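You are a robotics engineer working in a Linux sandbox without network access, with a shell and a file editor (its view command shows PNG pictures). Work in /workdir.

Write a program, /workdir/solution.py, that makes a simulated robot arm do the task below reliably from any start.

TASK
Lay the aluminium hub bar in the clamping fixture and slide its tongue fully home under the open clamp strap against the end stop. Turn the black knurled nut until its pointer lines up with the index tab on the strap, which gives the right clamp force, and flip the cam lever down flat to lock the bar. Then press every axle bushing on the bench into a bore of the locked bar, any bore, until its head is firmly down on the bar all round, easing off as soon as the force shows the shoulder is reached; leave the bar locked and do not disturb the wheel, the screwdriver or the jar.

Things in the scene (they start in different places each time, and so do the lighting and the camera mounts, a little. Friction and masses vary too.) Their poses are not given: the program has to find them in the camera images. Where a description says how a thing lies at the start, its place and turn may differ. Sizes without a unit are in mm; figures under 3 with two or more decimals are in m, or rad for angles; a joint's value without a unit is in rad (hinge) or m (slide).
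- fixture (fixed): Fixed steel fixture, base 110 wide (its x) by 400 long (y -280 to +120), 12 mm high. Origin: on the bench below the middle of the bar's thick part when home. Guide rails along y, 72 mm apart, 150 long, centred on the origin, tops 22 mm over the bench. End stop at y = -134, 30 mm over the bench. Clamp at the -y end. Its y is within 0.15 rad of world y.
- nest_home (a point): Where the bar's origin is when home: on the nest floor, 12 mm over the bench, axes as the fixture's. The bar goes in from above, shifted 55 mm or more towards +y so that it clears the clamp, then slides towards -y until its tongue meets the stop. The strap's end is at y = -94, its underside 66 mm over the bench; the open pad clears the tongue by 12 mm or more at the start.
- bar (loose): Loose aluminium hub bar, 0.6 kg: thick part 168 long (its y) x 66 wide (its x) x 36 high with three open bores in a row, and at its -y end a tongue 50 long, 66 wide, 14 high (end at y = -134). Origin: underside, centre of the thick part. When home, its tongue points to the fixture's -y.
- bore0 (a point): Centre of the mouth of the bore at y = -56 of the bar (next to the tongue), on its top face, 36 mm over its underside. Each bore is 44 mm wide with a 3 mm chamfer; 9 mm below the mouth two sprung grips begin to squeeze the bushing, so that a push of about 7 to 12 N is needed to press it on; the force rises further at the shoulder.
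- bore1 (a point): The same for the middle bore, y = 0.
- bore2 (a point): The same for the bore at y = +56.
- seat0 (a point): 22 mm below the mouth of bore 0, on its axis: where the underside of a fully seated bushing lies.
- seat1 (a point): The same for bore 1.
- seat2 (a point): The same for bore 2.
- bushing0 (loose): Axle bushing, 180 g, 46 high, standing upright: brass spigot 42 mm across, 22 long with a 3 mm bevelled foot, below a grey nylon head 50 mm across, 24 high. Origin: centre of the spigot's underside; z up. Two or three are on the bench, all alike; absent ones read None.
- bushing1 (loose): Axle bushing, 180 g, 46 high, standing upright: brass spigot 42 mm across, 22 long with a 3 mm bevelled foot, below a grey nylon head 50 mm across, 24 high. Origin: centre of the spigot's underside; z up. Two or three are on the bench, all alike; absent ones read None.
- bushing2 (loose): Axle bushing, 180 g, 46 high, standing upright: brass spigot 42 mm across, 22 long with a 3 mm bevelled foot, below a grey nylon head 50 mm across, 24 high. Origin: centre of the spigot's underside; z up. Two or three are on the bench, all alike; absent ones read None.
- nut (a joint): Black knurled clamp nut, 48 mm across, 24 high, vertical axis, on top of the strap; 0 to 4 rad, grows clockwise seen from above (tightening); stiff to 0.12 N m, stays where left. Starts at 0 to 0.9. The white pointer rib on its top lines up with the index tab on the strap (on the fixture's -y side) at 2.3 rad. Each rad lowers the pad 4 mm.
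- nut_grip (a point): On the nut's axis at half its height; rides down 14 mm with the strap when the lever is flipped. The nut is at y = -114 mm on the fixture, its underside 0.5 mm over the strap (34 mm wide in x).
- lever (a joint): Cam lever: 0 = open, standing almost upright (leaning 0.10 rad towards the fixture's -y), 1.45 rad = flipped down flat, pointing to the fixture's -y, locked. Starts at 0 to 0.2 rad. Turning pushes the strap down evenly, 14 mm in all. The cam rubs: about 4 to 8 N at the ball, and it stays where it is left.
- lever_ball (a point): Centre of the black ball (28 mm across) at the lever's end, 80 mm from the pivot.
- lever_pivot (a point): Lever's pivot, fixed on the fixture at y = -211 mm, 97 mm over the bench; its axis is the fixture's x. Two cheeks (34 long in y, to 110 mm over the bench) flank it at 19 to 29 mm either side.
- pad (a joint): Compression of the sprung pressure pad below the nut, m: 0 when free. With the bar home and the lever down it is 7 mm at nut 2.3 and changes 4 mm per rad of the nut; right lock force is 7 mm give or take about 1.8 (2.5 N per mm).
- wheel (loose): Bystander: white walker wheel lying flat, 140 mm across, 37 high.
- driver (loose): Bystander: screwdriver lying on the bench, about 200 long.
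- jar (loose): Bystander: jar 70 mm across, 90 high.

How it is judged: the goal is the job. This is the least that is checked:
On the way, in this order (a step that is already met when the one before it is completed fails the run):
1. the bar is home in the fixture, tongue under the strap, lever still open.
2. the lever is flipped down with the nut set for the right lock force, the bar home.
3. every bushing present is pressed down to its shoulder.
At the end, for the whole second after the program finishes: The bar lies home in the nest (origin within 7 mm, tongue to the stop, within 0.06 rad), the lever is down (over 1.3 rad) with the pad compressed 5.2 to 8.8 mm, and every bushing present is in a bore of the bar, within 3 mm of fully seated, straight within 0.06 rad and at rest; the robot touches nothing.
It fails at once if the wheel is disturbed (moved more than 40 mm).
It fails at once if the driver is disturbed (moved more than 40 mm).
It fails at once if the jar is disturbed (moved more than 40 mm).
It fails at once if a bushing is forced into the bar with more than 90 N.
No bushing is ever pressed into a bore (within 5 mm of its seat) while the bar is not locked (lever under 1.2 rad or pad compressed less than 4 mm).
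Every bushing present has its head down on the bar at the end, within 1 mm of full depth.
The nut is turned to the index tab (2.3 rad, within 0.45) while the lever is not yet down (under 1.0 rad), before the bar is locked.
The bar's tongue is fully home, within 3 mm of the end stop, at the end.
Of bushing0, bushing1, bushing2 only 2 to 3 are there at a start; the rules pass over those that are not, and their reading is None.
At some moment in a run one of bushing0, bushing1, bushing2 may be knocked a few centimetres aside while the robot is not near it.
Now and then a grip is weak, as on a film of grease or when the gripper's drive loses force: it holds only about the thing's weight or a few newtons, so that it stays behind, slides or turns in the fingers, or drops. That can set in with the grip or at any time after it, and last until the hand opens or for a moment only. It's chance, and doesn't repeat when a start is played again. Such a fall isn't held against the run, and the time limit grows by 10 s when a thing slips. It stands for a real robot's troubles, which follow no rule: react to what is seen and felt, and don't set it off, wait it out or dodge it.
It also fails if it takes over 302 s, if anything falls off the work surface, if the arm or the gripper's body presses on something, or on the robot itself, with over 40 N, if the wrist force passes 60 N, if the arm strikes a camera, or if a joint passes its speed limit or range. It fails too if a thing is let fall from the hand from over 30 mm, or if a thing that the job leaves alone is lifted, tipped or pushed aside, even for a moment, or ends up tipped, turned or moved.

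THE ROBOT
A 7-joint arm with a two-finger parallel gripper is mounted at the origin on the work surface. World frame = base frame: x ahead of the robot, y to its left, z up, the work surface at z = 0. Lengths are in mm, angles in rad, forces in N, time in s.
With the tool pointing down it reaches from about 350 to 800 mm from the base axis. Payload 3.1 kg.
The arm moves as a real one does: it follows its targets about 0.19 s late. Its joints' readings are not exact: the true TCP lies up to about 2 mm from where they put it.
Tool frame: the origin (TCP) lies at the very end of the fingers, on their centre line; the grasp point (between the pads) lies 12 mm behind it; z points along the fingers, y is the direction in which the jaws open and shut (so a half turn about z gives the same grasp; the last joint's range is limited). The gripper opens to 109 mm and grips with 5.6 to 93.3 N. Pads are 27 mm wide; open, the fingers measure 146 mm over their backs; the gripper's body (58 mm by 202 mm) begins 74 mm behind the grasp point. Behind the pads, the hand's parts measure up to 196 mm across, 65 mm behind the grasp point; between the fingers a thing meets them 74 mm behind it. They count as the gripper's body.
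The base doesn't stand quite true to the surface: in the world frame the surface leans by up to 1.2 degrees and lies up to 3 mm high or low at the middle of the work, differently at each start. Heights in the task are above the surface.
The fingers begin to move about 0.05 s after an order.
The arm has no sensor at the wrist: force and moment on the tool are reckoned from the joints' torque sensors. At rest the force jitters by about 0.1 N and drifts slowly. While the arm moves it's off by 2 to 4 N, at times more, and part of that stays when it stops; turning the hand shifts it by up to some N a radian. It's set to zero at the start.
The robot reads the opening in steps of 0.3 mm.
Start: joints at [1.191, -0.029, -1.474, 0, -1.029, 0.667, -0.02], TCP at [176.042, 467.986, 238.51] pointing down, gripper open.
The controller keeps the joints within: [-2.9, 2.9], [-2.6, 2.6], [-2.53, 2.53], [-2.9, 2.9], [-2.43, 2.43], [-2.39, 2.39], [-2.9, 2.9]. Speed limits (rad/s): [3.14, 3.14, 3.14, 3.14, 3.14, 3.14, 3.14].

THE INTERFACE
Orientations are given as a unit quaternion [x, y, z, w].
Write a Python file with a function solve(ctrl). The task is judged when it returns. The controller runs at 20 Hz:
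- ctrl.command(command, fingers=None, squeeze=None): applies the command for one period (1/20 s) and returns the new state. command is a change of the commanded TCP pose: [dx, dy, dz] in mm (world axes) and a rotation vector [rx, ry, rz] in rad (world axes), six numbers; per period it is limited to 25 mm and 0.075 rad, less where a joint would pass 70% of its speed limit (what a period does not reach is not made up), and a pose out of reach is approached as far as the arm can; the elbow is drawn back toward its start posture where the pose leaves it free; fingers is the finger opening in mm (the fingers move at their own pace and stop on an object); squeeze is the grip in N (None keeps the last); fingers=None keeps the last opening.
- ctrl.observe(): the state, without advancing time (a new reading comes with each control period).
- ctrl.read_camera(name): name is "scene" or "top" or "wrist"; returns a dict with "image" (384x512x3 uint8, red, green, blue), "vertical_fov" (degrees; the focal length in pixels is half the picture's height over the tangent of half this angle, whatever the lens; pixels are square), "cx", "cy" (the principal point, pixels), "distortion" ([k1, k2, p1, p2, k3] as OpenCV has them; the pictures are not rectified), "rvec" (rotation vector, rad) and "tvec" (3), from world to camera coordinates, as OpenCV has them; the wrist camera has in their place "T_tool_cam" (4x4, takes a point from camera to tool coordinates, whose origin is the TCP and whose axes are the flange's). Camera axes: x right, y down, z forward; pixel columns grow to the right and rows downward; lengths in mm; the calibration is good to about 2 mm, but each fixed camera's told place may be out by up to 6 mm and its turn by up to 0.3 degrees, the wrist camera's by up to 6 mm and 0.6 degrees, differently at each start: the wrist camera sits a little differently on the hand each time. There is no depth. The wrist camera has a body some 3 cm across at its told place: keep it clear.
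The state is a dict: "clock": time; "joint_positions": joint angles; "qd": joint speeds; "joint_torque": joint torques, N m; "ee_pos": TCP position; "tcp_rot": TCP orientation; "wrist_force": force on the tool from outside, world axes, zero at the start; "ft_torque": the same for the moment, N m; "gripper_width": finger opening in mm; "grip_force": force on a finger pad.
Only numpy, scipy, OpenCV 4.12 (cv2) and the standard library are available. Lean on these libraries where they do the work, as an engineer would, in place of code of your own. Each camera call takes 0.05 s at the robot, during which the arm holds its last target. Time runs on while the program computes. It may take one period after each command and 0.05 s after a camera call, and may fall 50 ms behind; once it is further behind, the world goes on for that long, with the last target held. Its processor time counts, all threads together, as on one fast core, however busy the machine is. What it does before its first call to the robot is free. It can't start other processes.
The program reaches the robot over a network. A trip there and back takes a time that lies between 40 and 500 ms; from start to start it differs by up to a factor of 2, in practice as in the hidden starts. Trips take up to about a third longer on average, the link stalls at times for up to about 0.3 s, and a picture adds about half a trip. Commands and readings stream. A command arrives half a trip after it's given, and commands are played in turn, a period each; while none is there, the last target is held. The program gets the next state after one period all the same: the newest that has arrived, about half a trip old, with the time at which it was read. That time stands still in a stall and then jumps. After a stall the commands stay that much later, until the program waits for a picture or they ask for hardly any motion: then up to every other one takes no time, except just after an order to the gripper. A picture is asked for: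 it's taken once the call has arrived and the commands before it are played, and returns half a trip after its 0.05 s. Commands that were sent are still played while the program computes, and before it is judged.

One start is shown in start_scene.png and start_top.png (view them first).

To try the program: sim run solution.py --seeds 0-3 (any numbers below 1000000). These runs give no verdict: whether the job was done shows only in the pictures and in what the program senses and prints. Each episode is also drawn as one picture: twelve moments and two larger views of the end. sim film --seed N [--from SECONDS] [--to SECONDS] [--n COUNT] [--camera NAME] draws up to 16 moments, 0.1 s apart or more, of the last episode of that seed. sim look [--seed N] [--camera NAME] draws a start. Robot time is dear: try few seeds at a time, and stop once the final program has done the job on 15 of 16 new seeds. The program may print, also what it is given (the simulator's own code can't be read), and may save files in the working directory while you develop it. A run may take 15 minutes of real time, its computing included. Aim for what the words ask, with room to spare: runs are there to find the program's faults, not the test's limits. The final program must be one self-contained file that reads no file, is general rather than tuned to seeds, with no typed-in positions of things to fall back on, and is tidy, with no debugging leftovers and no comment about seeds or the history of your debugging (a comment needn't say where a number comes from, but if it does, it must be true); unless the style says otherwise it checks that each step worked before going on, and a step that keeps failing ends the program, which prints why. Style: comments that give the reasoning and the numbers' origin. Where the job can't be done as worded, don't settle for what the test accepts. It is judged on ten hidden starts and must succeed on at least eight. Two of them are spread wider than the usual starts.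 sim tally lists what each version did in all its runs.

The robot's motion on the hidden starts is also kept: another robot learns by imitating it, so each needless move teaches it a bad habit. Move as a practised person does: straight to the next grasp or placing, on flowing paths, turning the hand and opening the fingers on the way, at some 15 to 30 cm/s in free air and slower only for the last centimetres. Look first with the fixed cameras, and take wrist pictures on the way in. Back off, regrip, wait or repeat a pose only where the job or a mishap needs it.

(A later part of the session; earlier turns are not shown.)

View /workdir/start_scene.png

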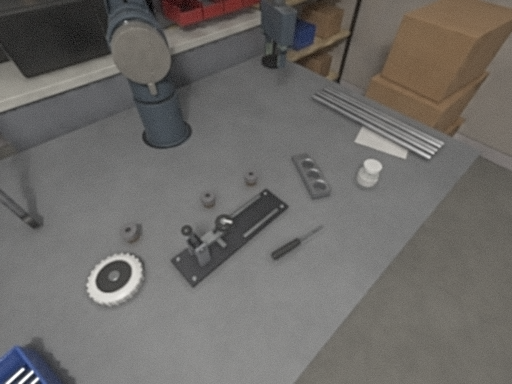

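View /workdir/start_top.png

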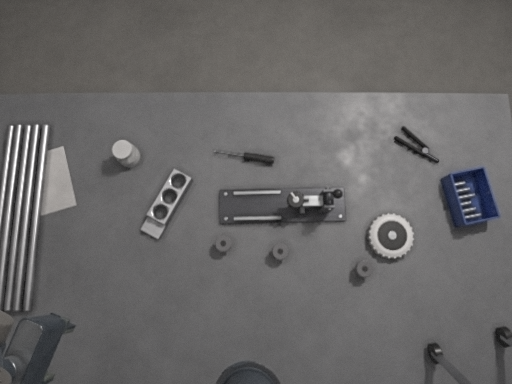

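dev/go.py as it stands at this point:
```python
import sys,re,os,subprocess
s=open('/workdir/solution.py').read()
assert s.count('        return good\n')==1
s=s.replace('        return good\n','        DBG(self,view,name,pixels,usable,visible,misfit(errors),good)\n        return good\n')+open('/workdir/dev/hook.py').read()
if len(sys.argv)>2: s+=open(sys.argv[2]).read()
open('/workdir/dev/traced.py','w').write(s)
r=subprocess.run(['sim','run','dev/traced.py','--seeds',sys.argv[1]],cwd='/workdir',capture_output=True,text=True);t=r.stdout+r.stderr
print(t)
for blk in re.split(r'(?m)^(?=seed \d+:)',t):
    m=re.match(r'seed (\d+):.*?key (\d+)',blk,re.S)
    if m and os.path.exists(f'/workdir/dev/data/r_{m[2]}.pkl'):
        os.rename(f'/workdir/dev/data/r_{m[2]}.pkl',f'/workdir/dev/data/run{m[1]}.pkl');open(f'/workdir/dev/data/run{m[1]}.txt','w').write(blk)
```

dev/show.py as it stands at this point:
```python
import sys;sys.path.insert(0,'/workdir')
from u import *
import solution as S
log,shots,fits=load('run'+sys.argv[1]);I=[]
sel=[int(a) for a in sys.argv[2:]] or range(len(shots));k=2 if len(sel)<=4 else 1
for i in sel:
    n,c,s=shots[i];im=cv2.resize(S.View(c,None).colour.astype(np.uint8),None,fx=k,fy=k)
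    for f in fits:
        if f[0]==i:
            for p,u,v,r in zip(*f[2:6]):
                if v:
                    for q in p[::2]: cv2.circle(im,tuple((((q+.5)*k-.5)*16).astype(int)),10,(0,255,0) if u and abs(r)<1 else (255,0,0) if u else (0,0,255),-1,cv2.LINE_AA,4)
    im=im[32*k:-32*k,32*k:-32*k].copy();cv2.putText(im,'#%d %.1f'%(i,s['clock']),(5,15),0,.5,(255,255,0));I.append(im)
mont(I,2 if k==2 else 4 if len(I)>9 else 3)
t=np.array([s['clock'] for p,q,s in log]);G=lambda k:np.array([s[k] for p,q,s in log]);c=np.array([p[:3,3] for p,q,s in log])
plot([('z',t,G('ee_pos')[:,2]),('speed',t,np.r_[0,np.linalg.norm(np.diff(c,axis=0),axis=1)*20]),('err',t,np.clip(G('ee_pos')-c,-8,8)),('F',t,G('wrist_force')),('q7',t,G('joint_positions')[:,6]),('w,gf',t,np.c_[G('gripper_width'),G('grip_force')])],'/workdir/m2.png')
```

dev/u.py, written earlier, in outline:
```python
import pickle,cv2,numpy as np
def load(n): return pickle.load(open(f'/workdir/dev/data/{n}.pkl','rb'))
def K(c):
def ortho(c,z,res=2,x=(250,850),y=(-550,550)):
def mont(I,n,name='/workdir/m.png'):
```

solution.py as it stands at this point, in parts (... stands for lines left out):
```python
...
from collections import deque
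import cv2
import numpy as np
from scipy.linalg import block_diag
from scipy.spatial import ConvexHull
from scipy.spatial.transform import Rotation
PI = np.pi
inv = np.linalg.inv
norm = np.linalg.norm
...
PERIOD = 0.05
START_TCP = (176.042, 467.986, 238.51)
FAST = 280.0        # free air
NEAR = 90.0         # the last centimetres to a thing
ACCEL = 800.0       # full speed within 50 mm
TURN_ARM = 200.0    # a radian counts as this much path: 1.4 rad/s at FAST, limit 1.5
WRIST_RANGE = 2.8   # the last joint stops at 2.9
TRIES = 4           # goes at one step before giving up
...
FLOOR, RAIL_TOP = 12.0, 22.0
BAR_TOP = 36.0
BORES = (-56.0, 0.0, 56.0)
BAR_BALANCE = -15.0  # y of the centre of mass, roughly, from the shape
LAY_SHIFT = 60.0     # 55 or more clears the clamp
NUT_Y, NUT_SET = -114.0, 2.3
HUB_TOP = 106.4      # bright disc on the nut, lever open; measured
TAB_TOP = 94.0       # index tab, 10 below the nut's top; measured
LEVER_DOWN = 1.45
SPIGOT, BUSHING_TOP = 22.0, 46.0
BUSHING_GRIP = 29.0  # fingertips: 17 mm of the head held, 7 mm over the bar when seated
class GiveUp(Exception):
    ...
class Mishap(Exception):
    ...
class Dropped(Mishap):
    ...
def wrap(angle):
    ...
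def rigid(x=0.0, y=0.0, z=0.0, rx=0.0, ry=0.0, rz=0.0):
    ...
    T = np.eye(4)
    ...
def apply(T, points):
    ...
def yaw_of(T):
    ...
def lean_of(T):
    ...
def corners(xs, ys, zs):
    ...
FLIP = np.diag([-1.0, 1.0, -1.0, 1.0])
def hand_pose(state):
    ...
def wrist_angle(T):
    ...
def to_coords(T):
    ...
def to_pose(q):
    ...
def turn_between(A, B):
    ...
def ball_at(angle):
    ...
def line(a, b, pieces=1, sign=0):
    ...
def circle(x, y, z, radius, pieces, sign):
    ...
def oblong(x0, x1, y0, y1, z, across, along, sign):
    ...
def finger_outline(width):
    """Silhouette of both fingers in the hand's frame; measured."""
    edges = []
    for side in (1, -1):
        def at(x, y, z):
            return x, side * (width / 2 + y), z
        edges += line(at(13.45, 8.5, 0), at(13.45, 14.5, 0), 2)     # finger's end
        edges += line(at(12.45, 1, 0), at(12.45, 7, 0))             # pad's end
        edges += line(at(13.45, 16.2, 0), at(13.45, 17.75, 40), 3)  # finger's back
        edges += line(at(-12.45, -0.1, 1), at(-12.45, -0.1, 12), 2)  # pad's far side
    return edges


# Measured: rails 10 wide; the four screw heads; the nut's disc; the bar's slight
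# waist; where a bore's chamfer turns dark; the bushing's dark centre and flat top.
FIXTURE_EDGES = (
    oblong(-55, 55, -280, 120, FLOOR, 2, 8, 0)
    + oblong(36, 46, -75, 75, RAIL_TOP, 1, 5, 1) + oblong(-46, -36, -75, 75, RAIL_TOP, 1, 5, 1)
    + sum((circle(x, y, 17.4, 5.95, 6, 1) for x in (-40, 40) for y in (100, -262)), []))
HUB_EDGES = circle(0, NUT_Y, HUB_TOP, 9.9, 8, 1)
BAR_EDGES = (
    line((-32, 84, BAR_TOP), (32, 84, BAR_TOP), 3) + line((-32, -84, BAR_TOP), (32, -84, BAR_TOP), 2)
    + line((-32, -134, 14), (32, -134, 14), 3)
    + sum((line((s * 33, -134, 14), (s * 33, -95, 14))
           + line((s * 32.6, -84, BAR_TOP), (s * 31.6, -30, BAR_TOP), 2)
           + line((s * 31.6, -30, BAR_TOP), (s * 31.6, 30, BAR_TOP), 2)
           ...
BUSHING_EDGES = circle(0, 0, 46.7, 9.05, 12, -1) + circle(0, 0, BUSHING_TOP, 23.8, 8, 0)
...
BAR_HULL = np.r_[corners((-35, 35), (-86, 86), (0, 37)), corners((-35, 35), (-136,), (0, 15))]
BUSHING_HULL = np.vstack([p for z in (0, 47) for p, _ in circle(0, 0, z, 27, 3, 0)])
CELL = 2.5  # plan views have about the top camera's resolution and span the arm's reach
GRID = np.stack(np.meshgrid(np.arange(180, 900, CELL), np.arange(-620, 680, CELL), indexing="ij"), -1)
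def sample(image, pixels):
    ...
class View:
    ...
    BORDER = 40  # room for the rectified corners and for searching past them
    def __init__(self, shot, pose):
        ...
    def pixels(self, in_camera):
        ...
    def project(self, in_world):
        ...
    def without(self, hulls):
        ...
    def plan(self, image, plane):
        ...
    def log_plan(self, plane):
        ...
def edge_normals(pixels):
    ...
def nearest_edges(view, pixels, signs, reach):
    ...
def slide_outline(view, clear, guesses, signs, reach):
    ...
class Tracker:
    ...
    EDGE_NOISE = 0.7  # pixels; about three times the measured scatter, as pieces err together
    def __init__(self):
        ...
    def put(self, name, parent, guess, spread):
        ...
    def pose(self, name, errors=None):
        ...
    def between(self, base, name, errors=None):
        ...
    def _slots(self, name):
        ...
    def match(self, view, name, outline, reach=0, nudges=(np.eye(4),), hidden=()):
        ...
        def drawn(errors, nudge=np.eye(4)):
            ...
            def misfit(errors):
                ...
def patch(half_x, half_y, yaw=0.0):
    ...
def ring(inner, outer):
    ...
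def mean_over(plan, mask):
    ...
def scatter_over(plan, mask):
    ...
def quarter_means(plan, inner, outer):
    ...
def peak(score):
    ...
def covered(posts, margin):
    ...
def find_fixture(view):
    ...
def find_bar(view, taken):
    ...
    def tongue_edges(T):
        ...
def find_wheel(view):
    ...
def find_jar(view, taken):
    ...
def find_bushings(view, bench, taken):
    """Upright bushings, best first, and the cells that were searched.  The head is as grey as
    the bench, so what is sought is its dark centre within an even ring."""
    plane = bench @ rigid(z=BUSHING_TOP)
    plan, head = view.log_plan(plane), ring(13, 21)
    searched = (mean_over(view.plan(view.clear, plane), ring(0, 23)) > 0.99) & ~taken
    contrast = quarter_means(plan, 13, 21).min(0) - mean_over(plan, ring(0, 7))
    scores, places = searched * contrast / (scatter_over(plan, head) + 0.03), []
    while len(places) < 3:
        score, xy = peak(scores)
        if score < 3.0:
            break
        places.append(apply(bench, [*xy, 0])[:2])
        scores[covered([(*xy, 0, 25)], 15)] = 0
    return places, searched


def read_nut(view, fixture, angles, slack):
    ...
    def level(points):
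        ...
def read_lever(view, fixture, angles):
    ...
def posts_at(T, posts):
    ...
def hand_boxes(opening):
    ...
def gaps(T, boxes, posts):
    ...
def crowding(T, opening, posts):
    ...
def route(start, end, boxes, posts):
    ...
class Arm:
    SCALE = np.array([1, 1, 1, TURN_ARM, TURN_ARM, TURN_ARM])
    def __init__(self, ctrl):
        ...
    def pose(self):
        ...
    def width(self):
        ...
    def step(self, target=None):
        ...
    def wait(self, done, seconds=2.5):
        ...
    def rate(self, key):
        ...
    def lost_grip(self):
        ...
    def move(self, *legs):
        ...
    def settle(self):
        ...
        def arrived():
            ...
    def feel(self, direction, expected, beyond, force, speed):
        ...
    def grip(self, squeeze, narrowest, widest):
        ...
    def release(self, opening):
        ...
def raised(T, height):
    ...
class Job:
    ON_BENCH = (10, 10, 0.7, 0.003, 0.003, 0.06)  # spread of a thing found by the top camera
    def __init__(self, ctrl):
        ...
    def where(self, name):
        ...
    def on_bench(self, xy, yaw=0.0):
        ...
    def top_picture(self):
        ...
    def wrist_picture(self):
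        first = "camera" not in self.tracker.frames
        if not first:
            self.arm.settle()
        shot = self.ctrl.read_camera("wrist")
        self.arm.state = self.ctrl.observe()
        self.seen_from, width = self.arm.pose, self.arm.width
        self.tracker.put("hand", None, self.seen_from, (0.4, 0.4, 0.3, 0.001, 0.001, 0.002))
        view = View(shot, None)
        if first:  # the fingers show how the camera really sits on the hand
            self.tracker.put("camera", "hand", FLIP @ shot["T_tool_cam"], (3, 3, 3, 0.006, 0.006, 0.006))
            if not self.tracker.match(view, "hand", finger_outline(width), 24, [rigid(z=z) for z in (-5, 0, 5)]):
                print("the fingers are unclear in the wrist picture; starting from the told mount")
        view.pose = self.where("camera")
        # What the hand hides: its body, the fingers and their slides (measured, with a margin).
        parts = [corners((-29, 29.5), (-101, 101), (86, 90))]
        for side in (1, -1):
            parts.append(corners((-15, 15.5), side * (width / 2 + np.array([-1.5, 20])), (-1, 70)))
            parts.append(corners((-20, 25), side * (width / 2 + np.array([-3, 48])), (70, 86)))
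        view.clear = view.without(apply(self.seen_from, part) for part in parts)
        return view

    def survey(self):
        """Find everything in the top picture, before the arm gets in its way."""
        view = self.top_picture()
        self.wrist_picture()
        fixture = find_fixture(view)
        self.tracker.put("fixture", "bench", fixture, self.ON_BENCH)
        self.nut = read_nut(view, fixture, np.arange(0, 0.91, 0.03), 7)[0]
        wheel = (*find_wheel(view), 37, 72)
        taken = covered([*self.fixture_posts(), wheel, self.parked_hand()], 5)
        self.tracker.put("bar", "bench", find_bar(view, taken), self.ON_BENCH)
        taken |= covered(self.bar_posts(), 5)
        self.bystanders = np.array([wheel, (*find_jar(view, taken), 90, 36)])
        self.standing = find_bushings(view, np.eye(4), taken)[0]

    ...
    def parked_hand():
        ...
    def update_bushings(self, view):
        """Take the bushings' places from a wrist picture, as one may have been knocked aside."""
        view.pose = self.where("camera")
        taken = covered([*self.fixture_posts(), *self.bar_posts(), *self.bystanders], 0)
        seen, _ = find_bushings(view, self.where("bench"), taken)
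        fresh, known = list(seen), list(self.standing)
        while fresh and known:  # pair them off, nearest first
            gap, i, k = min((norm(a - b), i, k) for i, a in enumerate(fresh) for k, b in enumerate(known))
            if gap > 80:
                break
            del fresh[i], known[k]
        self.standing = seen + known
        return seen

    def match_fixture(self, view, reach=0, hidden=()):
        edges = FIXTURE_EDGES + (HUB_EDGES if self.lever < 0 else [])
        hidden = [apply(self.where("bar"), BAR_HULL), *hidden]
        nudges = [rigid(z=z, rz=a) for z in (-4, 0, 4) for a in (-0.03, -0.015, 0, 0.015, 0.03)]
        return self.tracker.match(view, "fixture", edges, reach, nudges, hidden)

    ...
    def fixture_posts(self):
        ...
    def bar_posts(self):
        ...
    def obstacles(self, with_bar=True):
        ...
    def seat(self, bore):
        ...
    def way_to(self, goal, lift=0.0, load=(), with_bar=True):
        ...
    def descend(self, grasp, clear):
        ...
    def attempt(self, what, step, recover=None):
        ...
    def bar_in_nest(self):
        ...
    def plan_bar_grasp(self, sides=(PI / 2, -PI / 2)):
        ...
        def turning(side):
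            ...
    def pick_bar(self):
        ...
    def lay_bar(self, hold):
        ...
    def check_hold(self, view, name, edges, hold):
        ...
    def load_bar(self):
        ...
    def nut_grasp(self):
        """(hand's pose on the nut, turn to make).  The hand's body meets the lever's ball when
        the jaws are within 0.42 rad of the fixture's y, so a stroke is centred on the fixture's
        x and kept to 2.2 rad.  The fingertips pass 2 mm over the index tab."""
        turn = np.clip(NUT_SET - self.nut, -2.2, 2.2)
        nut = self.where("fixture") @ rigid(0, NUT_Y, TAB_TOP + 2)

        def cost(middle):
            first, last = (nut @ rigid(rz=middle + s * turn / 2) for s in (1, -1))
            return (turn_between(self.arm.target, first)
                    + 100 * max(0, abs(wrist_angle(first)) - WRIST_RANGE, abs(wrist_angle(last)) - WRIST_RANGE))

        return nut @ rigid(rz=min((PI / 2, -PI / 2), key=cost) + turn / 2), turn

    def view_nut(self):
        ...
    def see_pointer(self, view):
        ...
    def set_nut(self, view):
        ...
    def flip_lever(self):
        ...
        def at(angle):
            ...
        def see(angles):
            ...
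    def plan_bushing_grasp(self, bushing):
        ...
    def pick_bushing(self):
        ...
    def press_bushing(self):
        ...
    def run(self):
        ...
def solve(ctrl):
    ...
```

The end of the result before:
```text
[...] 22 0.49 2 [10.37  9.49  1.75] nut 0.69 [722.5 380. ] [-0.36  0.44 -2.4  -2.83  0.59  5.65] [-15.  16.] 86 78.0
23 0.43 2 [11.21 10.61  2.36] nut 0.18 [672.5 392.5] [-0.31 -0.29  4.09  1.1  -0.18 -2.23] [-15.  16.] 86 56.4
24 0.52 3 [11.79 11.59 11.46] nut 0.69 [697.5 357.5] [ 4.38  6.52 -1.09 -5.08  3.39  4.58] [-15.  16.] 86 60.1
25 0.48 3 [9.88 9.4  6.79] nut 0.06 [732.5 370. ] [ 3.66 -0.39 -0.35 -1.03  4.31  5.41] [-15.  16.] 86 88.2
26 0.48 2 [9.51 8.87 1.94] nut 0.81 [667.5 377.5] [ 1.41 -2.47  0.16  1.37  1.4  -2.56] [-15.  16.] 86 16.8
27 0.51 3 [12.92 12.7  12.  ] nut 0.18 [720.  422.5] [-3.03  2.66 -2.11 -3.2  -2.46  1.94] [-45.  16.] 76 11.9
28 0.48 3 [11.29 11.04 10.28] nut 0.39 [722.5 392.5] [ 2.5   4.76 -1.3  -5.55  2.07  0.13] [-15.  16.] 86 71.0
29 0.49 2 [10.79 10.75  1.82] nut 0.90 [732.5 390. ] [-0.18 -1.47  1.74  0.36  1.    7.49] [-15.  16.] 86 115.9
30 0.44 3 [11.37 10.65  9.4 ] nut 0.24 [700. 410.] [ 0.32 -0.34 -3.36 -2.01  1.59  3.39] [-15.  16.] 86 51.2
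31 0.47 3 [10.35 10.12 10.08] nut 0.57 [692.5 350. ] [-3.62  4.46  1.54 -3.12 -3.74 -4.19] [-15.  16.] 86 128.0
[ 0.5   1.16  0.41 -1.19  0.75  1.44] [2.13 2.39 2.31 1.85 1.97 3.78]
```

```bash
cd /workdir; python3 - <<'E'
s=open('solution.py').read()
def R(a,b):
    global s
    assert s.count(a)==1,a
    s=s.replace(a,b)
R('''        edges = FIXTURE_EDGES + (HUB_EDGES if self.lever < 0 else [])
''','')
R('"fixture", edges, reach','"fixture", FIXTURE_EDGES, reach')
R('score < 3.0:','score < 3.3:  # measured: 5 and up for a bushing, under 2.5 for anything else')
R('''        self.nut = read_nut(view, fixture''','''        # The nut rides up to 2 mm lower as the lever starts further over.
        self.tracker.put("strap", "fixture", np.eye(4), (0.1, 0.1, 0.8, 1e-4, 1e-4, 1e-4))
        self.nut = read_nut(view, fixture''')
R('nut = self.where("fixture") @ rigid(0, NUT_Y','nut = self.where("strap") @ rigid(0, NUT_Y')
R('''        view.pose = self.where("camera")
        self.nut, contrast = read_nut(view, self.where("fixture")''','''        self.tracker.match(view, "strap", HUB_EDGES)
        view.pose = self.where("camera")
        self.nut, contrast = read_nut(view, self.where("strap")''')
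R('9.9, 8, 1)','9.9, 14, 1)')
open('solution.py','w').write(s)
E
time python3 dev/go.py 0; cd dev; python3 show.py 0
```

View /workdir/m.png

View /workdir/m2.png

```text
seed 0: ran (50.49 s, 1.15 s of it while the program computed)
  peaks (forces smoothed over 0.04 s; joint_speed as a share of its limit): {'wrist_N': 27.04, 'joint_speed': 0.45}
  printed:
      0.5 #1 match hand ok 16/16/16 [0. 0. 0.] [0. 0. 0.]
      0.7 read_nut [0.33 0.65]
      4.0 #2 match bar ok 40/47/47 [ 6.22 -2.75  0.22] [ 0.27 -0.11  5.38]
      5.4 grip (65.7, 60.0)
      8.5 #3 match bar ok 24/27/27 [-0.  0. -0.] [ 0.  0. -0.]
      8.5 check_hold [ 0.52  0.04 -1.4   0.62 -4.08  0.14]
      8.7 #3 match fixture ok 14/16/16 [-5.97 -1.56 -0.06] [-0.24  0.31  5.91]
      11.6 feel (-3.51, 'dur 1.6', 'dF', array([-3.1 , -0.76, 20.38]))
      13.8 feel (-0.78, 'dur 1.4', 'dF', array([2.47, 9.89, 0.91]))
      16.4 #4 match fixture ok 24/25/25 [-6.33 -1.16  0.01] [-0.8   0.68  0.23]
      16.4 #4 match bar ok 34/46/49 [0.45 0.81 0.01] [0.07 0.   8.44]
      16.4 #4 match strap ok 14/14/14 [-0.01  0.01 -0.35] [-0. -0. -0.]
      16.4 read_nut [0.43 1.08]
      17.5 grip (47.3, 35.0)
      20.4 #5 match fixture ok 13/15/15 [-6.28 -0.5   0.13] [0.34 1.08 0.8 ]
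      20.4 #5 match bar ok 39/42/42 [0.35 0.68 0.05] [0.03 0.04 7.67]
      20.4 #5 match strap ok 14/14/14 [-0.01  0.01 -0.81] [-0. -0. -0.]
      20.4 read_nut [2.29 0.87]
      22.9 #6 match fixture ok 19/21/22 [-6.18 -0.1   0.23] [0.65 1.19 2.68]
      22.9 read_lever [0.11 0.99]
      23.8 grip (27.1, 20.0)
      27.4 feel (1.93, 'dur 2.6', 'dF', array([-2.2, -1.3,  5.5]))
      28.1 #7 match fixture ok 17/18/18 [-6.2   0.21  0.29] [1.13 1.68 0.18]
      28.1 read_lever [1.43 0.87]
      30.9 #8 match bushing ok 17/20/20 [-1.37 -0.38 -0.18] [0.18 0.04 0.02]
      32.2 grip (49.2, 45.0)
      35.0 #9 match bushing ok 14/14/14 [-0. -0. -0.] [ 0. -0.  0.]
      35.0 check_hold [ -0.3   -0.09  -1.24   0.15 -10.58   0.  ]
      35.0 #9 match fixture ok 11/12/12 [-6.16  0.2   0.38] [0.31 1.9  0.05]
      35.1 #9 match bar ok 24/27/27 [0.24 0.5  0.07] [0.03 0.02 8.06]
      37.6 feel (-1.59, 'dur 2.2', 'dF', array([-4.64, -0.41, 23.54]))
      38.3 #10 match bushing ok 15/16/16 [-0.48 -0.12  0.38] [ 1.68 -7.77 -0.  ]
    past -1.586500017478759 proud [-0.48 -0.12  0.38]
      40.7 #11 match bushing ok 18/20/20 [-2.08 -0.93 -0.11] [0.16 0.06 0.02]
      42.0 grip (49.2, 45.0)
      44.4 #12 match bushing ok 13/14/14 [ 0. -0. -0.] [0. 0. 0.]
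      44.4 check_hold [ 0.11 -0.05 -0.85  0.01  9.77 -0.  ]
      44.4 #12 match fixture ok 21/22/22 [-6.16  0.07  0.41] [-0.11  1.79 -0.19]
      44.4 #12 match bar ok 18/21/21 [0.26 0.51 0.08] [ 0.05 -0.03  7.26]
      47.1 feel (-1.49, 'dur 2.4', 'dF', array([-5.22,  0.12, 24.98]))
      48.0 #13 match bushing ok 14/16/16 [0.14 0.2  2.62] [-4.94  2.35 -0.  ]
    past -1.4936593621767784 proud [0.14 0.2  2.62]
      mount [-2.5  -1.    0.36  2.15  7.97  6.54] lean [ 1.94 13.26  1.61]
    key 23698
seed 0 drawn, picture: /workdir/pics/film_36_0.png
1 run


real	1m0.942s
user	0m0.070s
sys	0m0.012s
```

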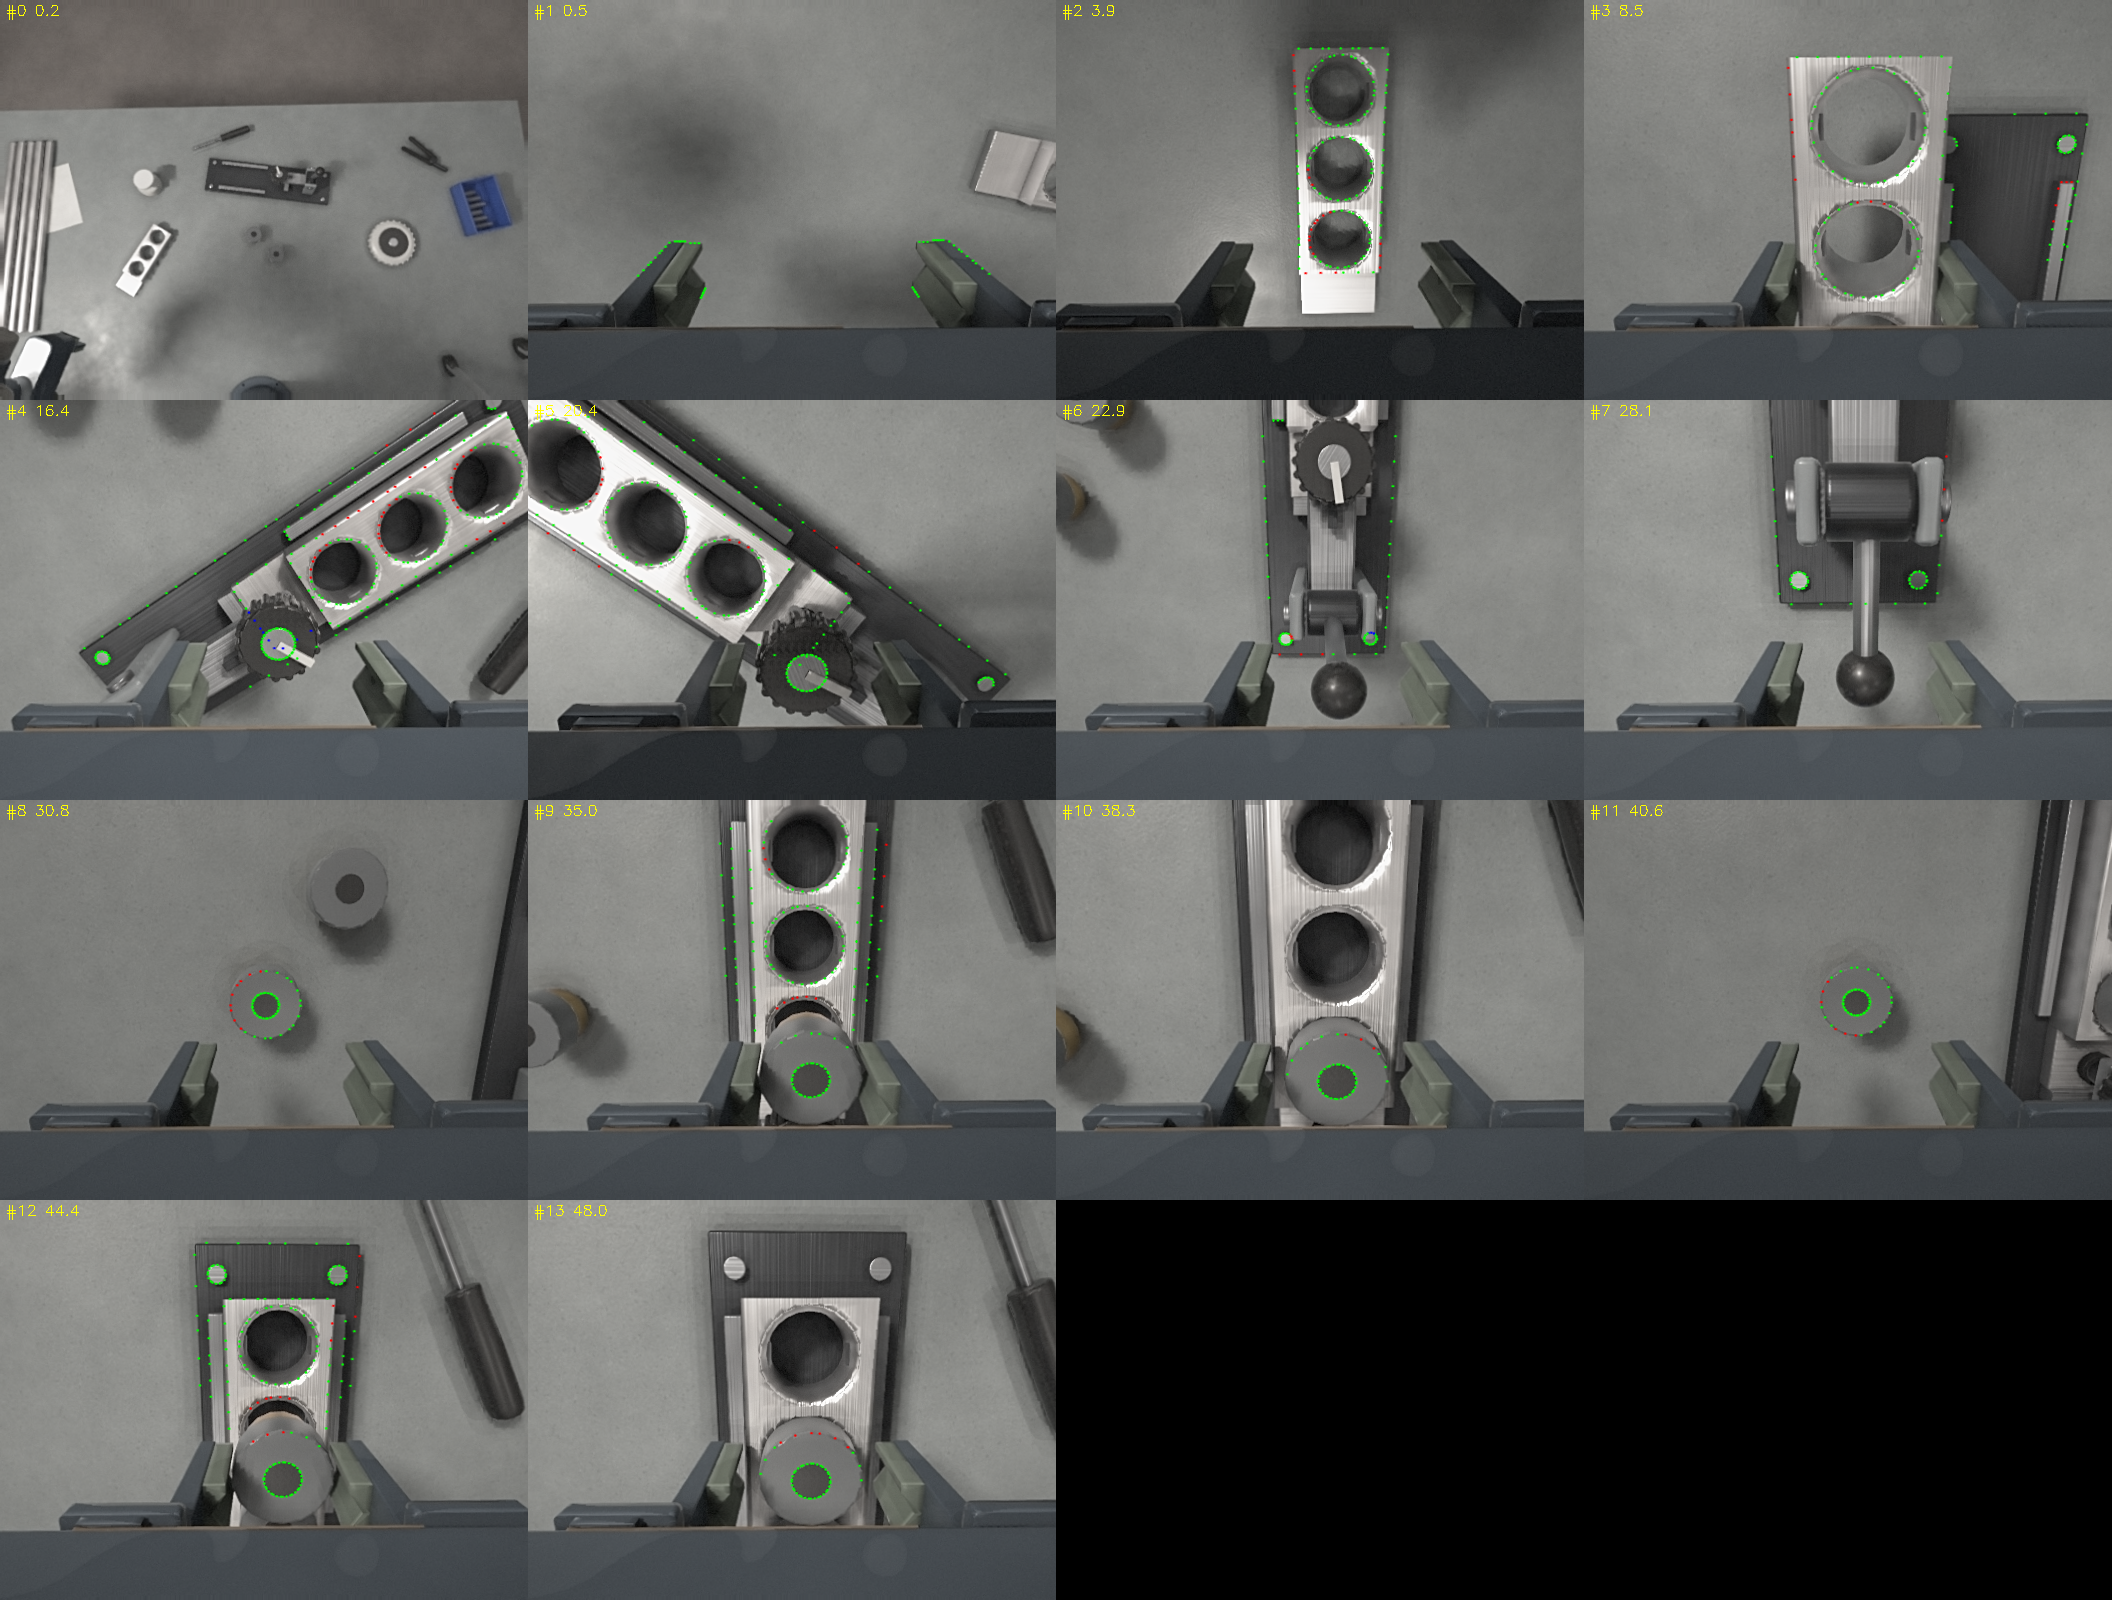

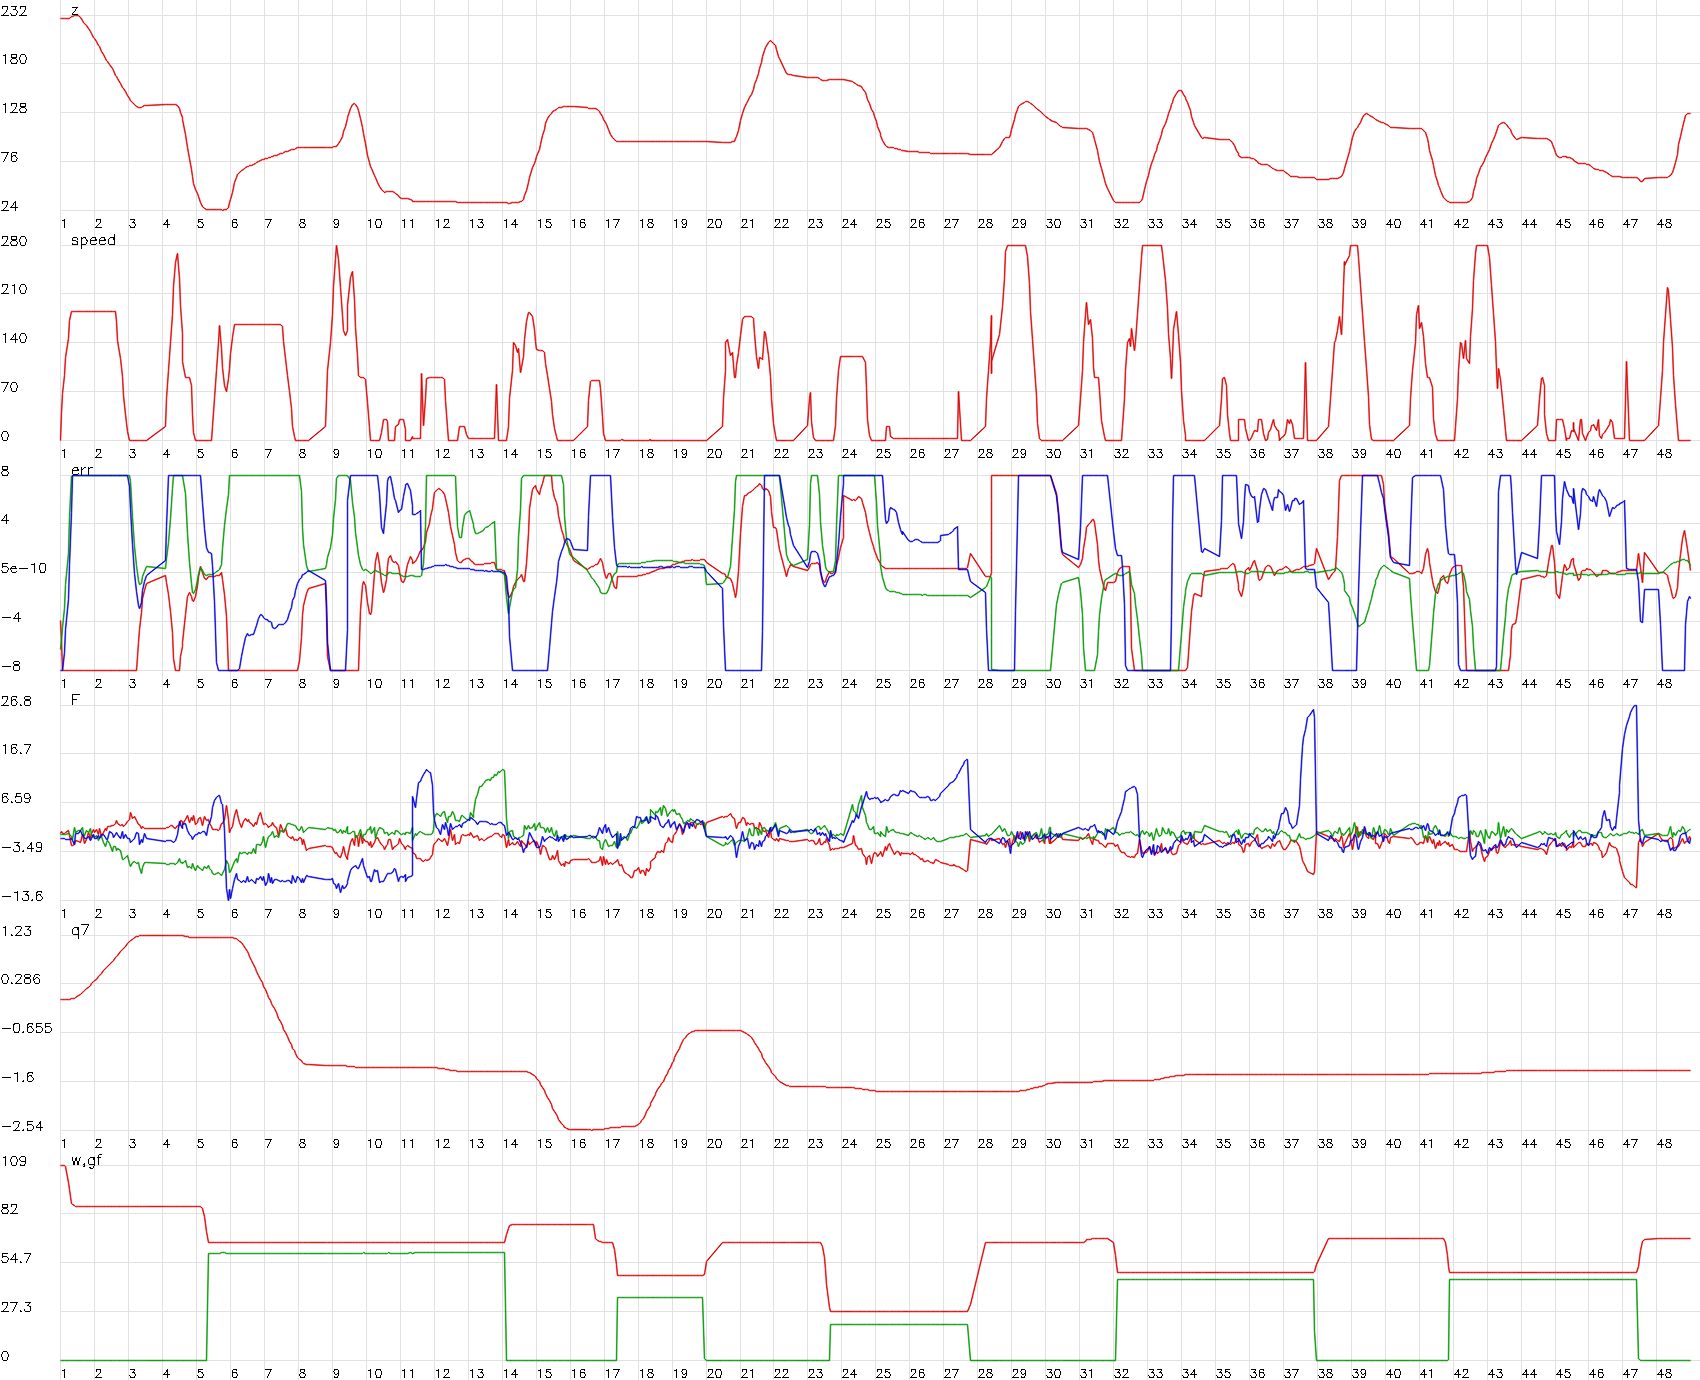

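```bash
cd /workdir/dev; cat > tr.py <<'E'
import sys
from u import *
np.set_printoptions(suppress=True,precision=2,linewidth=200)
log,shots,fits=load('run'+sys.argv[1]);a,b=map(float,sys.argv[2:4]);n=int(sys.argv[4]) if len(sys.argv)>4 else 1
for p,k,s in [l for l in log if a<l[2]['clock']<b][::n]: print('%.2f'%s['clock'],p[:3,3],s['ee_pos'],s['wrist_force'].round(1),s['ft_torque'],round(s['gripper_width'],1),round(s['grip_force'],1))
E
python3 tr.py 0 36.3 38.5; echo; python3 tr.py 0 45.9 48.2; echo; python3 tr.py 0 29.6 31.1
```

```text
36.31 [706.01 -13.44  68.09] [705.35 -13.35  73.25] [-2.3  1.1 -2.5] [0.14 0.37 0.03] 49.2 45.0
36.36 [706.01 -13.42  66.59] [705.55 -13.36  72.97] [-2.9  0.5 -2. ] [ 0.03  0.49 -0.03] 49.2 45.0
36.42 [706.01 -13.41  66.14] [706.01 -13.39  73.02] [-2.7  0.6 -1.8] [ 0.03  0.47 -0.02] 49.2 45.0
36.47 [706.01 -13.41  66.14] [706.44 -13.41  72.96] [-2.4  1.3 -1.3] [0.17 0.43 0.02] 49.2 45.0
36.52 [706.01 -13.41  66.13] [706.6  -13.44  72.44] [-2.2  0.6 -1.1] [ 0.05  0.36 -0.01] 49.2 45.0
36.57 [706.01 -13.41  65.61] [706.59 -13.43  71.72] [-2.2  0.7 -0.4] [0.05 0.33 0.01] 49.2 45.0
36.62 [706.  -13.4  64.9] [706.47 -13.42  70.48] [-2.8  1.  -0.9] [0.09 0.44 0.  ] 49.2 45.0
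36.67 [706.   -13.38  63.66] [706.14 -13.41  68.72] [-2.   0.3 -1.4] [-0.    0.34 -0.02] 49.2 45.0
36.70 [705.99 -13.36  62.16] [705.9  -13.38  67.96] [-2.   0.6 -0.2] [0.03 0.27 0.  ] 49.2 45.0
36.73 [705.99 -13.35  61.14] [705.71 -13.39  67.3 ] [-2.5 -0.1 -0.8] [-0.08  0.26 -0.04] 49.2 45.0
36.83 [705.99 -13.34  60.48] [706.15 -13.43  66.62] [-1.4  0.   0.8] [-0.09  0.18 -0.02] 49.2 45.0
36.86 [705.99 -13.33  59.8 ] [706.17 -13.42  66.62] [-1.5 -0.1  1.2] [-0.08  0.21 -0.01] 49.2 45.0
36.90 [705.99 -13.33  59.8 ] [706.2  -13.42  66.47] [-1.3  0.4  2.4] [0.01 0.21 0.01] 49.2 45.0
36.95 [705.99 -13.33  59.65] [706.24 -13.43  66.2 ] [-2.3  0.7  4.4] [0.07 0.45 0.  ] 49.2 45.0
37.00 [705.99 -13.32  59.38] [706.34 -13.42  65.71] [-3.1  0.3  4.4] [ 0.02  0.64 -0.02] 49.2 45.0
37.08 [705.98 -13.32  58.89] [706.51 -13.34  63.97] [-3.1  0.3  5.6] [ 0.01  0.59 -0.02] 49.2 45.0
37.11 [705.98 -13.3   57.39] [706.42 -13.28  63.  ] [-2.5 -0.3  4.7] [-0.1   0.38 -0.04] 49.2 45.0
37.17 [705.97 -13.28  56.18] [706.21 -13.21  61.19] [-1.8 -0.2  2.2] [-0.1   0.26 -0.06] 49.2 45.0
37.23 [705.97 -13.26  54.68] [706.09 -13.21  59.93] [-1.3 -1.   2.3] [-0.23  0.09 -0.07] 49.2 45.0
37.27 [705.97 -13.24  53.54] [706.07 -13.21  59.48] [-1.2 -1.3  1.2] [-0.29  0.08 -0.09] 49.2 45.0
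37.32 [705.97 -13.24  53.42] [706.1  -13.23  59.36] [-1.6 -1.2  1.7] [-0.26  0.18 -0.1 ] 49.2 45.0
37.34 [705.97 -13.24  53.29] [706.14 -13.22  59.35] [-1.2 -1.2  1.7] [-0.28  0.14 -0.09] 49.2 45.0
37.38 [705.96 -13.24  53.17] [706.21 -13.23  59.24] [-1.4 -1.4  2.1] [-0.28  0.19 -0.09] 49.2 45.0
37.47 [705.96 -13.24  53.04] [706.25 -13.24  58.63] [-2.6  0.1  6.1] [-0.06  0.39 -0.05] 49.2 45.0
37.49 [705.96 -13.23  52.92] [706.28 -13.23  58.6 ] [-3.3 -0.7 11.3] [-0.13  0.51 -0.05] 49.2 45.0
37.57 [705.96 -13.23  52.79] [706.34 -13.23  58.55] [-5.5 -0.6 18.1] [-0.11  1.03 -0.04] 49.2 45.0
37.60 [705.96 -13.23  52.67] [706.48 -13.26  58.54] [-5.9 -0.7 20. ] [-0.12  1.2  -0.05] 49.2 45.0
37.64 [705.98 -13.31  58.24] [706.49 -13.26  58.53] [-6.6 -1.  21.6] [-0.15  1.36 -0.06] 49.2 45.0
37.73 [705.98 -13.31  58.24] [706.5  -13.26  58.52] [-7.6 -0.9 24.2] [-0.13  1.58 -0.06] 49.2 45.0
37.73 [705.98 -13.31  58.24] [706.5  -13.26  58.52] [-7.6 -0.9 24.2] [-0.13  1.58 -0.06] 49.2 45.0
37.77 [705.98 -13.31  58.24] [706.58 -13.28  58.5 ] [-7.8 -0.9 24.6] [-0.14  1.62 -0.06] 49.2 45.0
37.88 [705.98 -13.31  58.24] [706.67 -13.29  58.5 ] [-8.2 -0.4 25.9] [-0.03  1.75 -0.03] 49.2 45.0
37.92 [705.98 -13.31  58.24] [706.69 -13.28  58.5 ] [-7.8 -0.3 24.1] [-0.    1.73 -0.02] 49.5 15.9
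37.97 [705.98 -13.31  58.24] [707.93 -13.33  57.02] [0.6 0.2 0.1] [0.04 0.08 0.  ] 53.7 0.0
38.34 [705.98 -13.32  59.24] [705.43 -13.18  56.77] [-0.4  0.8 -1.2] [0.13 0.09 0.04] 68.1 0.0
38.38 [705.99 -13.36  62.24] [705.7  -13.18  57.07] [-1.   0.4 -0.2] [0.05 0.18 0.01] 68.1 0.0
38.43 [706.01 -13.43  67.24] [705.89 -13.21  57.39] [-0.7 -0.4 -0.9] [-0.08  0.16 -0.02] 68.1 0.0

45.94 [714.17  41.95  66.57] [714.46  41.75  72.96] [-1.9  0.5 -1.7] [-0.01  0.36  0.03] 49.2 45.0
45.98 [714.17  41.96  66.05] [714.45  41.74  72.32] [-2.3  0.1 -2.4] [-0.05  0.45  0.  ] 49.2 45.0
46.03 [714.17  41.96  65.41] [714.4   41.77  71.28] [-2.  -0.  -0.8] [-0.09  0.31  0.01] 49.2 45.0
46.08 [714.17  41.98  64.37] [714.35  41.8   70.25] [-1.8 -0.6  0. ] [-0.22  0.26 -0.02] 49.2 45.0
46.12 [714.16  41.99  63.34] [714.27  41.8   69.13] [-2.2 -0.  -0.1] [-0.08  0.31 -0.03] 49.2 45.0
46.14 [714.16  42.01  62.22] [714.18  41.81  68.47] [-1.7 -0.3 -0.7] [-0.15  0.22 -0.04] 49.2 45.0
46.22 [714.16  42.02  61.56] [713.86  41.85  67.01] [-2.  -0.3 -0.6] [-0.1   0.31 -0.05] 49.2 45.0
46.27 [714.15  42.03  60.1 ] [713.94  41.83  66.7 ] [-2.5  0.5  0.7] [ 0.04  0.47 -0.01] 49.2 45.0
46.31 [714.15  42.04  59.78] [713.99  41.85  66.62] [-3.1  0.5  0.8] [ 0.04  0.6  -0.02] 49.2 45.0
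46.36 [714.15  42.04  59.71] [714.02  41.88  66.23] [-3.5  0.4  1.4] [ 0.01  0.68 -0.01] 49.2 45.0
46.41 [714.15  42.05  59.31] [714.3   41.92  65.67] [-4.7 -0.4  3.6] [-0.14  0.99 -0.03] 49.2 45.0
46.47 [714.15  42.05  58.76] [714.31  41.91  64.93] [-4.4 -0.6  4.9] [-0.17  1.   -0.03] 49.2 45.0
46.52 [714.15  42.06  58.02] [714.34  41.89  63.84] [-3.7 -0.6  2.8] [-0.18  0.83 -0.02] 49.2 45.0
46.59 [714.14  42.08  56.93] [714.14  41.96  61.53] [-1.7  0.1  3. ] [-0.09  0.28  0.  ] 49.2 45.0
46.63 [714.14  42.1   55.43] [714.04  42.    60.29] [-2.2  0.2  1.7] [-0.02  0.38 -0.01] 49.2 45.0
46.68 [714.13  42.11  54.16] [714.01  42.01  59.51] [-2.4 -0.2  0.8] [-0.08  0.4  -0.03] 49.2 45.0
46.74 [714.13  42.12  54.03] [714.03  42.    59.27] [-2.8 -0.1  1.6] [-0.05  0.47 -0.03] 49.2 45.0
46.77 [714.13  42.12  53.91] [714.07  41.99  59.28] [-2.6 -0.1  1.1] [-0.05  0.47 -0.03] 49.2 45.0
46.82 [714.13  42.12  53.78] [714.12  41.98  59.27] [-3.   0.1  3.3] [-0.05  0.56 -0.01] 49.2 45.0
46.89 [714.13  42.12  53.66] [714.21  41.98  59.24] [-4.8 -0.2  8.6] [-0.06  0.9  -0.01] 49.2 45.0
46.91 [714.13  42.12  53.54] [714.21  41.98  59.19] [-5.5 -0.1 10.1] [-0.08  1.05 -0.01] 49.2 45.0
46.99 [714.13  42.12  53.41] [714.25  41.95  59.13] [-7.7 -0.  17.8] [-0.05  1.53  0.01] 49.2 45.0
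47.02 [714.13  42.13  53.29] [714.29  41.96  59.14] [-8.3  0.1 19.3] [-0.02  1.65  0.02] 49.2 45.0
47.05 [714.13  42.13  53.16] [714.27  41.94  59.11] [-8.9  0.1 20.8] [-0.01  1.79  0.02] 49.2 45.0
47.10 [714.15  42.05  58.81] [714.28  41.95  59.11] [-9.3  0.2 22.5] [0.02 1.9  0.03] 49.2 45.0
47.19 [714.15  42.05  58.81] [714.33  41.93  59.09] [-9.9  0.5 24.4] [0.06 2.04 0.06] 49.2 45.0
47.23 [714.15  42.05  58.81] [714.32  41.94  59.08] [-10.3   0.4  25.2] [0.03 2.1  0.06] 49.2 45.0
47.28 [714.15  42.05  58.81] [714.32  41.93  59.08] [-10.5   0.5  26. ] [0.06 2.16 0.06] 49.2 45.0
47.33 [714.15  42.05  58.81] [714.33  41.93  59.09] [-10.8   0.3  26.7] [0.04 2.21 0.06] 49.2 45.0
47.38 [714.15  42.05  58.81] [714.34  41.94  59.08] [-10.9   0.4  26.7] [0.04 2.22 0.05] 49.2 45.0
47.40 [714.15  42.05  58.81] [714.33  41.94  59.07] [-10.9   0.4  26.8] [0.03 2.23 0.05] 49.2 45.0
47.45 [714.15  42.05  58.81] [715.73  41.95  58.06] [-1.6 -0.1  3.1] [-0.02  0.48  0.01] 52.7 0.7
47.51 [714.15  42.05  58.81] [714.53  42.07  54.79] [-0.8  0.9 -1.5] [0.11 0.14 0.03] 61.4 0.0
47.57 [714.15  42.05  58.81] [713.32  41.93  54.71] [-2.5  0.9 -1.9] [0.11 0.35 0.03] 66.2 0.0
47.63 [714.15  42.05  58.81] [715.78  42.    57.44] [-1.7 -0.3 -0.4] [-0.06  0.4  -0.05] 67.6 0.0
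48.03 [714.15  42.04  59.82] [714.14  41.97  58.42] [ 0.1  0.1 -1.1] [0.01 0.01 0.03] 68.1 0.0
48.11 [714.16  42.    62.82] [714.15  42.    58.55] [-0.7  0.1 -1.6] [-0.01  0.2  -0.  ] 68.1 0.0
48.16 [714.18  41.93  67.81] [714.17  41.96  58.61] [-1.3 -0.2 -1.3] [-0.06  0.26 -0.03] 68.1 0.0

29.62 [472.95 -77.47 111.84] [ 583.74 -170.04  135.99] [-0.2 -0.5 -1.1] [-0.13  0.09 -0.03] 66.0 0.0
29.68 [469.02 -74.12 111.14] [ 571.48 -159.54  134.08] [ 0.1  0.1 -0.6] [-0.01  0.01  0.02] 66.0 0.0
29.73 [466.61 -72.07 110.72] [ 561.03 -150.52  132.39] [-0.9  0.3  0. ] [ 0.02  0.14 -0.  ] 66.0 0.0
29.77 [465.73 -71.32 110.57] [ 554.07 -144.53  131.28] [-0.6 -0.4 -0.9] [-0.11  0.15 -0.02] 66.0 0.0
29.82 [465.65 -71.25 110.55] [ 543.65 -135.53  129.58] [-1.6 -0.4 -0.9] [-0.13  0.32 -0.04] 66.0 0.0
29.88 [465.65 -71.25 110.55] [ 531.46 -125.01  127.56] [-1.3  1.3 -0.8] [0.18 0.27 0.04] 66.0 0.0
29.93 [465.65 -71.25 110.55] [ 521.03 -116.    125.84] [-1.2 -1.5 -0.2] [-0.31  0.22 -0.09] 66.0 0.0
29.96 [465.65 -71.25 110.55] [ 514.21 -110.11  124.75] [-2.   0.1 -0.1] [-0.06  0.32 -0.04] 66.0 0.0
30.01 [465.65 -71.25 110.55] [ 504.5  -101.72  123.2 ] [-0.4 -0.2 -0.8] [-0.09  0.06 -0.02] 66.0 0.0
30.08 [465.65 -71.25 110.55] [491.94 -90.87 121.2 ] [-0.6  0.2 -0.4] [-0.06  0.06 -0.  ] 66.0 0.0
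30.12 [465.65 -71.25 110.55] [487.27 -86.82 120.43] [-1.8  1.4 -0.4] [0.16 0.28 0.04] 66.0 0.0
30.13 [465.65 -71.25 110.55] [485.15 -85.01 120.08] [-1.   1.4  0.6] [0.14 0.04 0.04] 66.0 0.0
30.15 [465.65 -71.25 110.55] [483.18 -83.31 119.74] [-1.8  0.3 -1.1] [-0.    0.27 -0.02] 66.0 0.0
30.15 [465.65 -71.25 110.55] [483.18 -83.31 119.74] [-1.8  0.3 -1.1] [-0.    0.27 -0.02] 66.0 0.0
30.32 [465.65 -71.25 110.55] [472.13 -73.92 116.9 ] [-0.8 -0.4  0.3] [-0.13  0.12 -0.04] 66.0 0.0
30.37 [465.65 -71.25 110.55] [470.61 -73.1  115.39] [-0.2  0.2 -0.6] [-0.01  0.05  0.01] 66.0 0.0
30.43 [465.65 -71.25 110.55] [468.51 -72.4  113.33] [ 0.  -0.7  0.3] [-0.15 -0.05 -0.01] 66.0 0.0
30.48 [465.65 -71.25 110.55] [467.54 -72.16 112.53] [-0.5 -0.3 -0.2] [-0.09  0.03 -0.  ] 66.0 0.0
30.51 [465.65 -71.25 110.55] [467.16 -72.06 112.22] [-1.   0.2  0.1] [-0.02  0.11 -0.  ] 66.0 0.0
30.98 [465.54 -70.87 109.63] [465.91 -71.29 110.7 ] [-1.2 -0.6  1.4] [-0.15  0.13 -0.03] 66.0 0.0
31.02 [465.19 -69.71 106.88] [465.82 -71.27 110.6 ] [-0.6 -0.7  1.3] [-0.18  0.04 -0.03] 66.0 0.0
31.07 [464.62 -67.78 102.31] [465.75 -71.24 110.54] [-1.  -0.8  1. ] [-0.2   0.11 -0.04] 66.0 0.0
```

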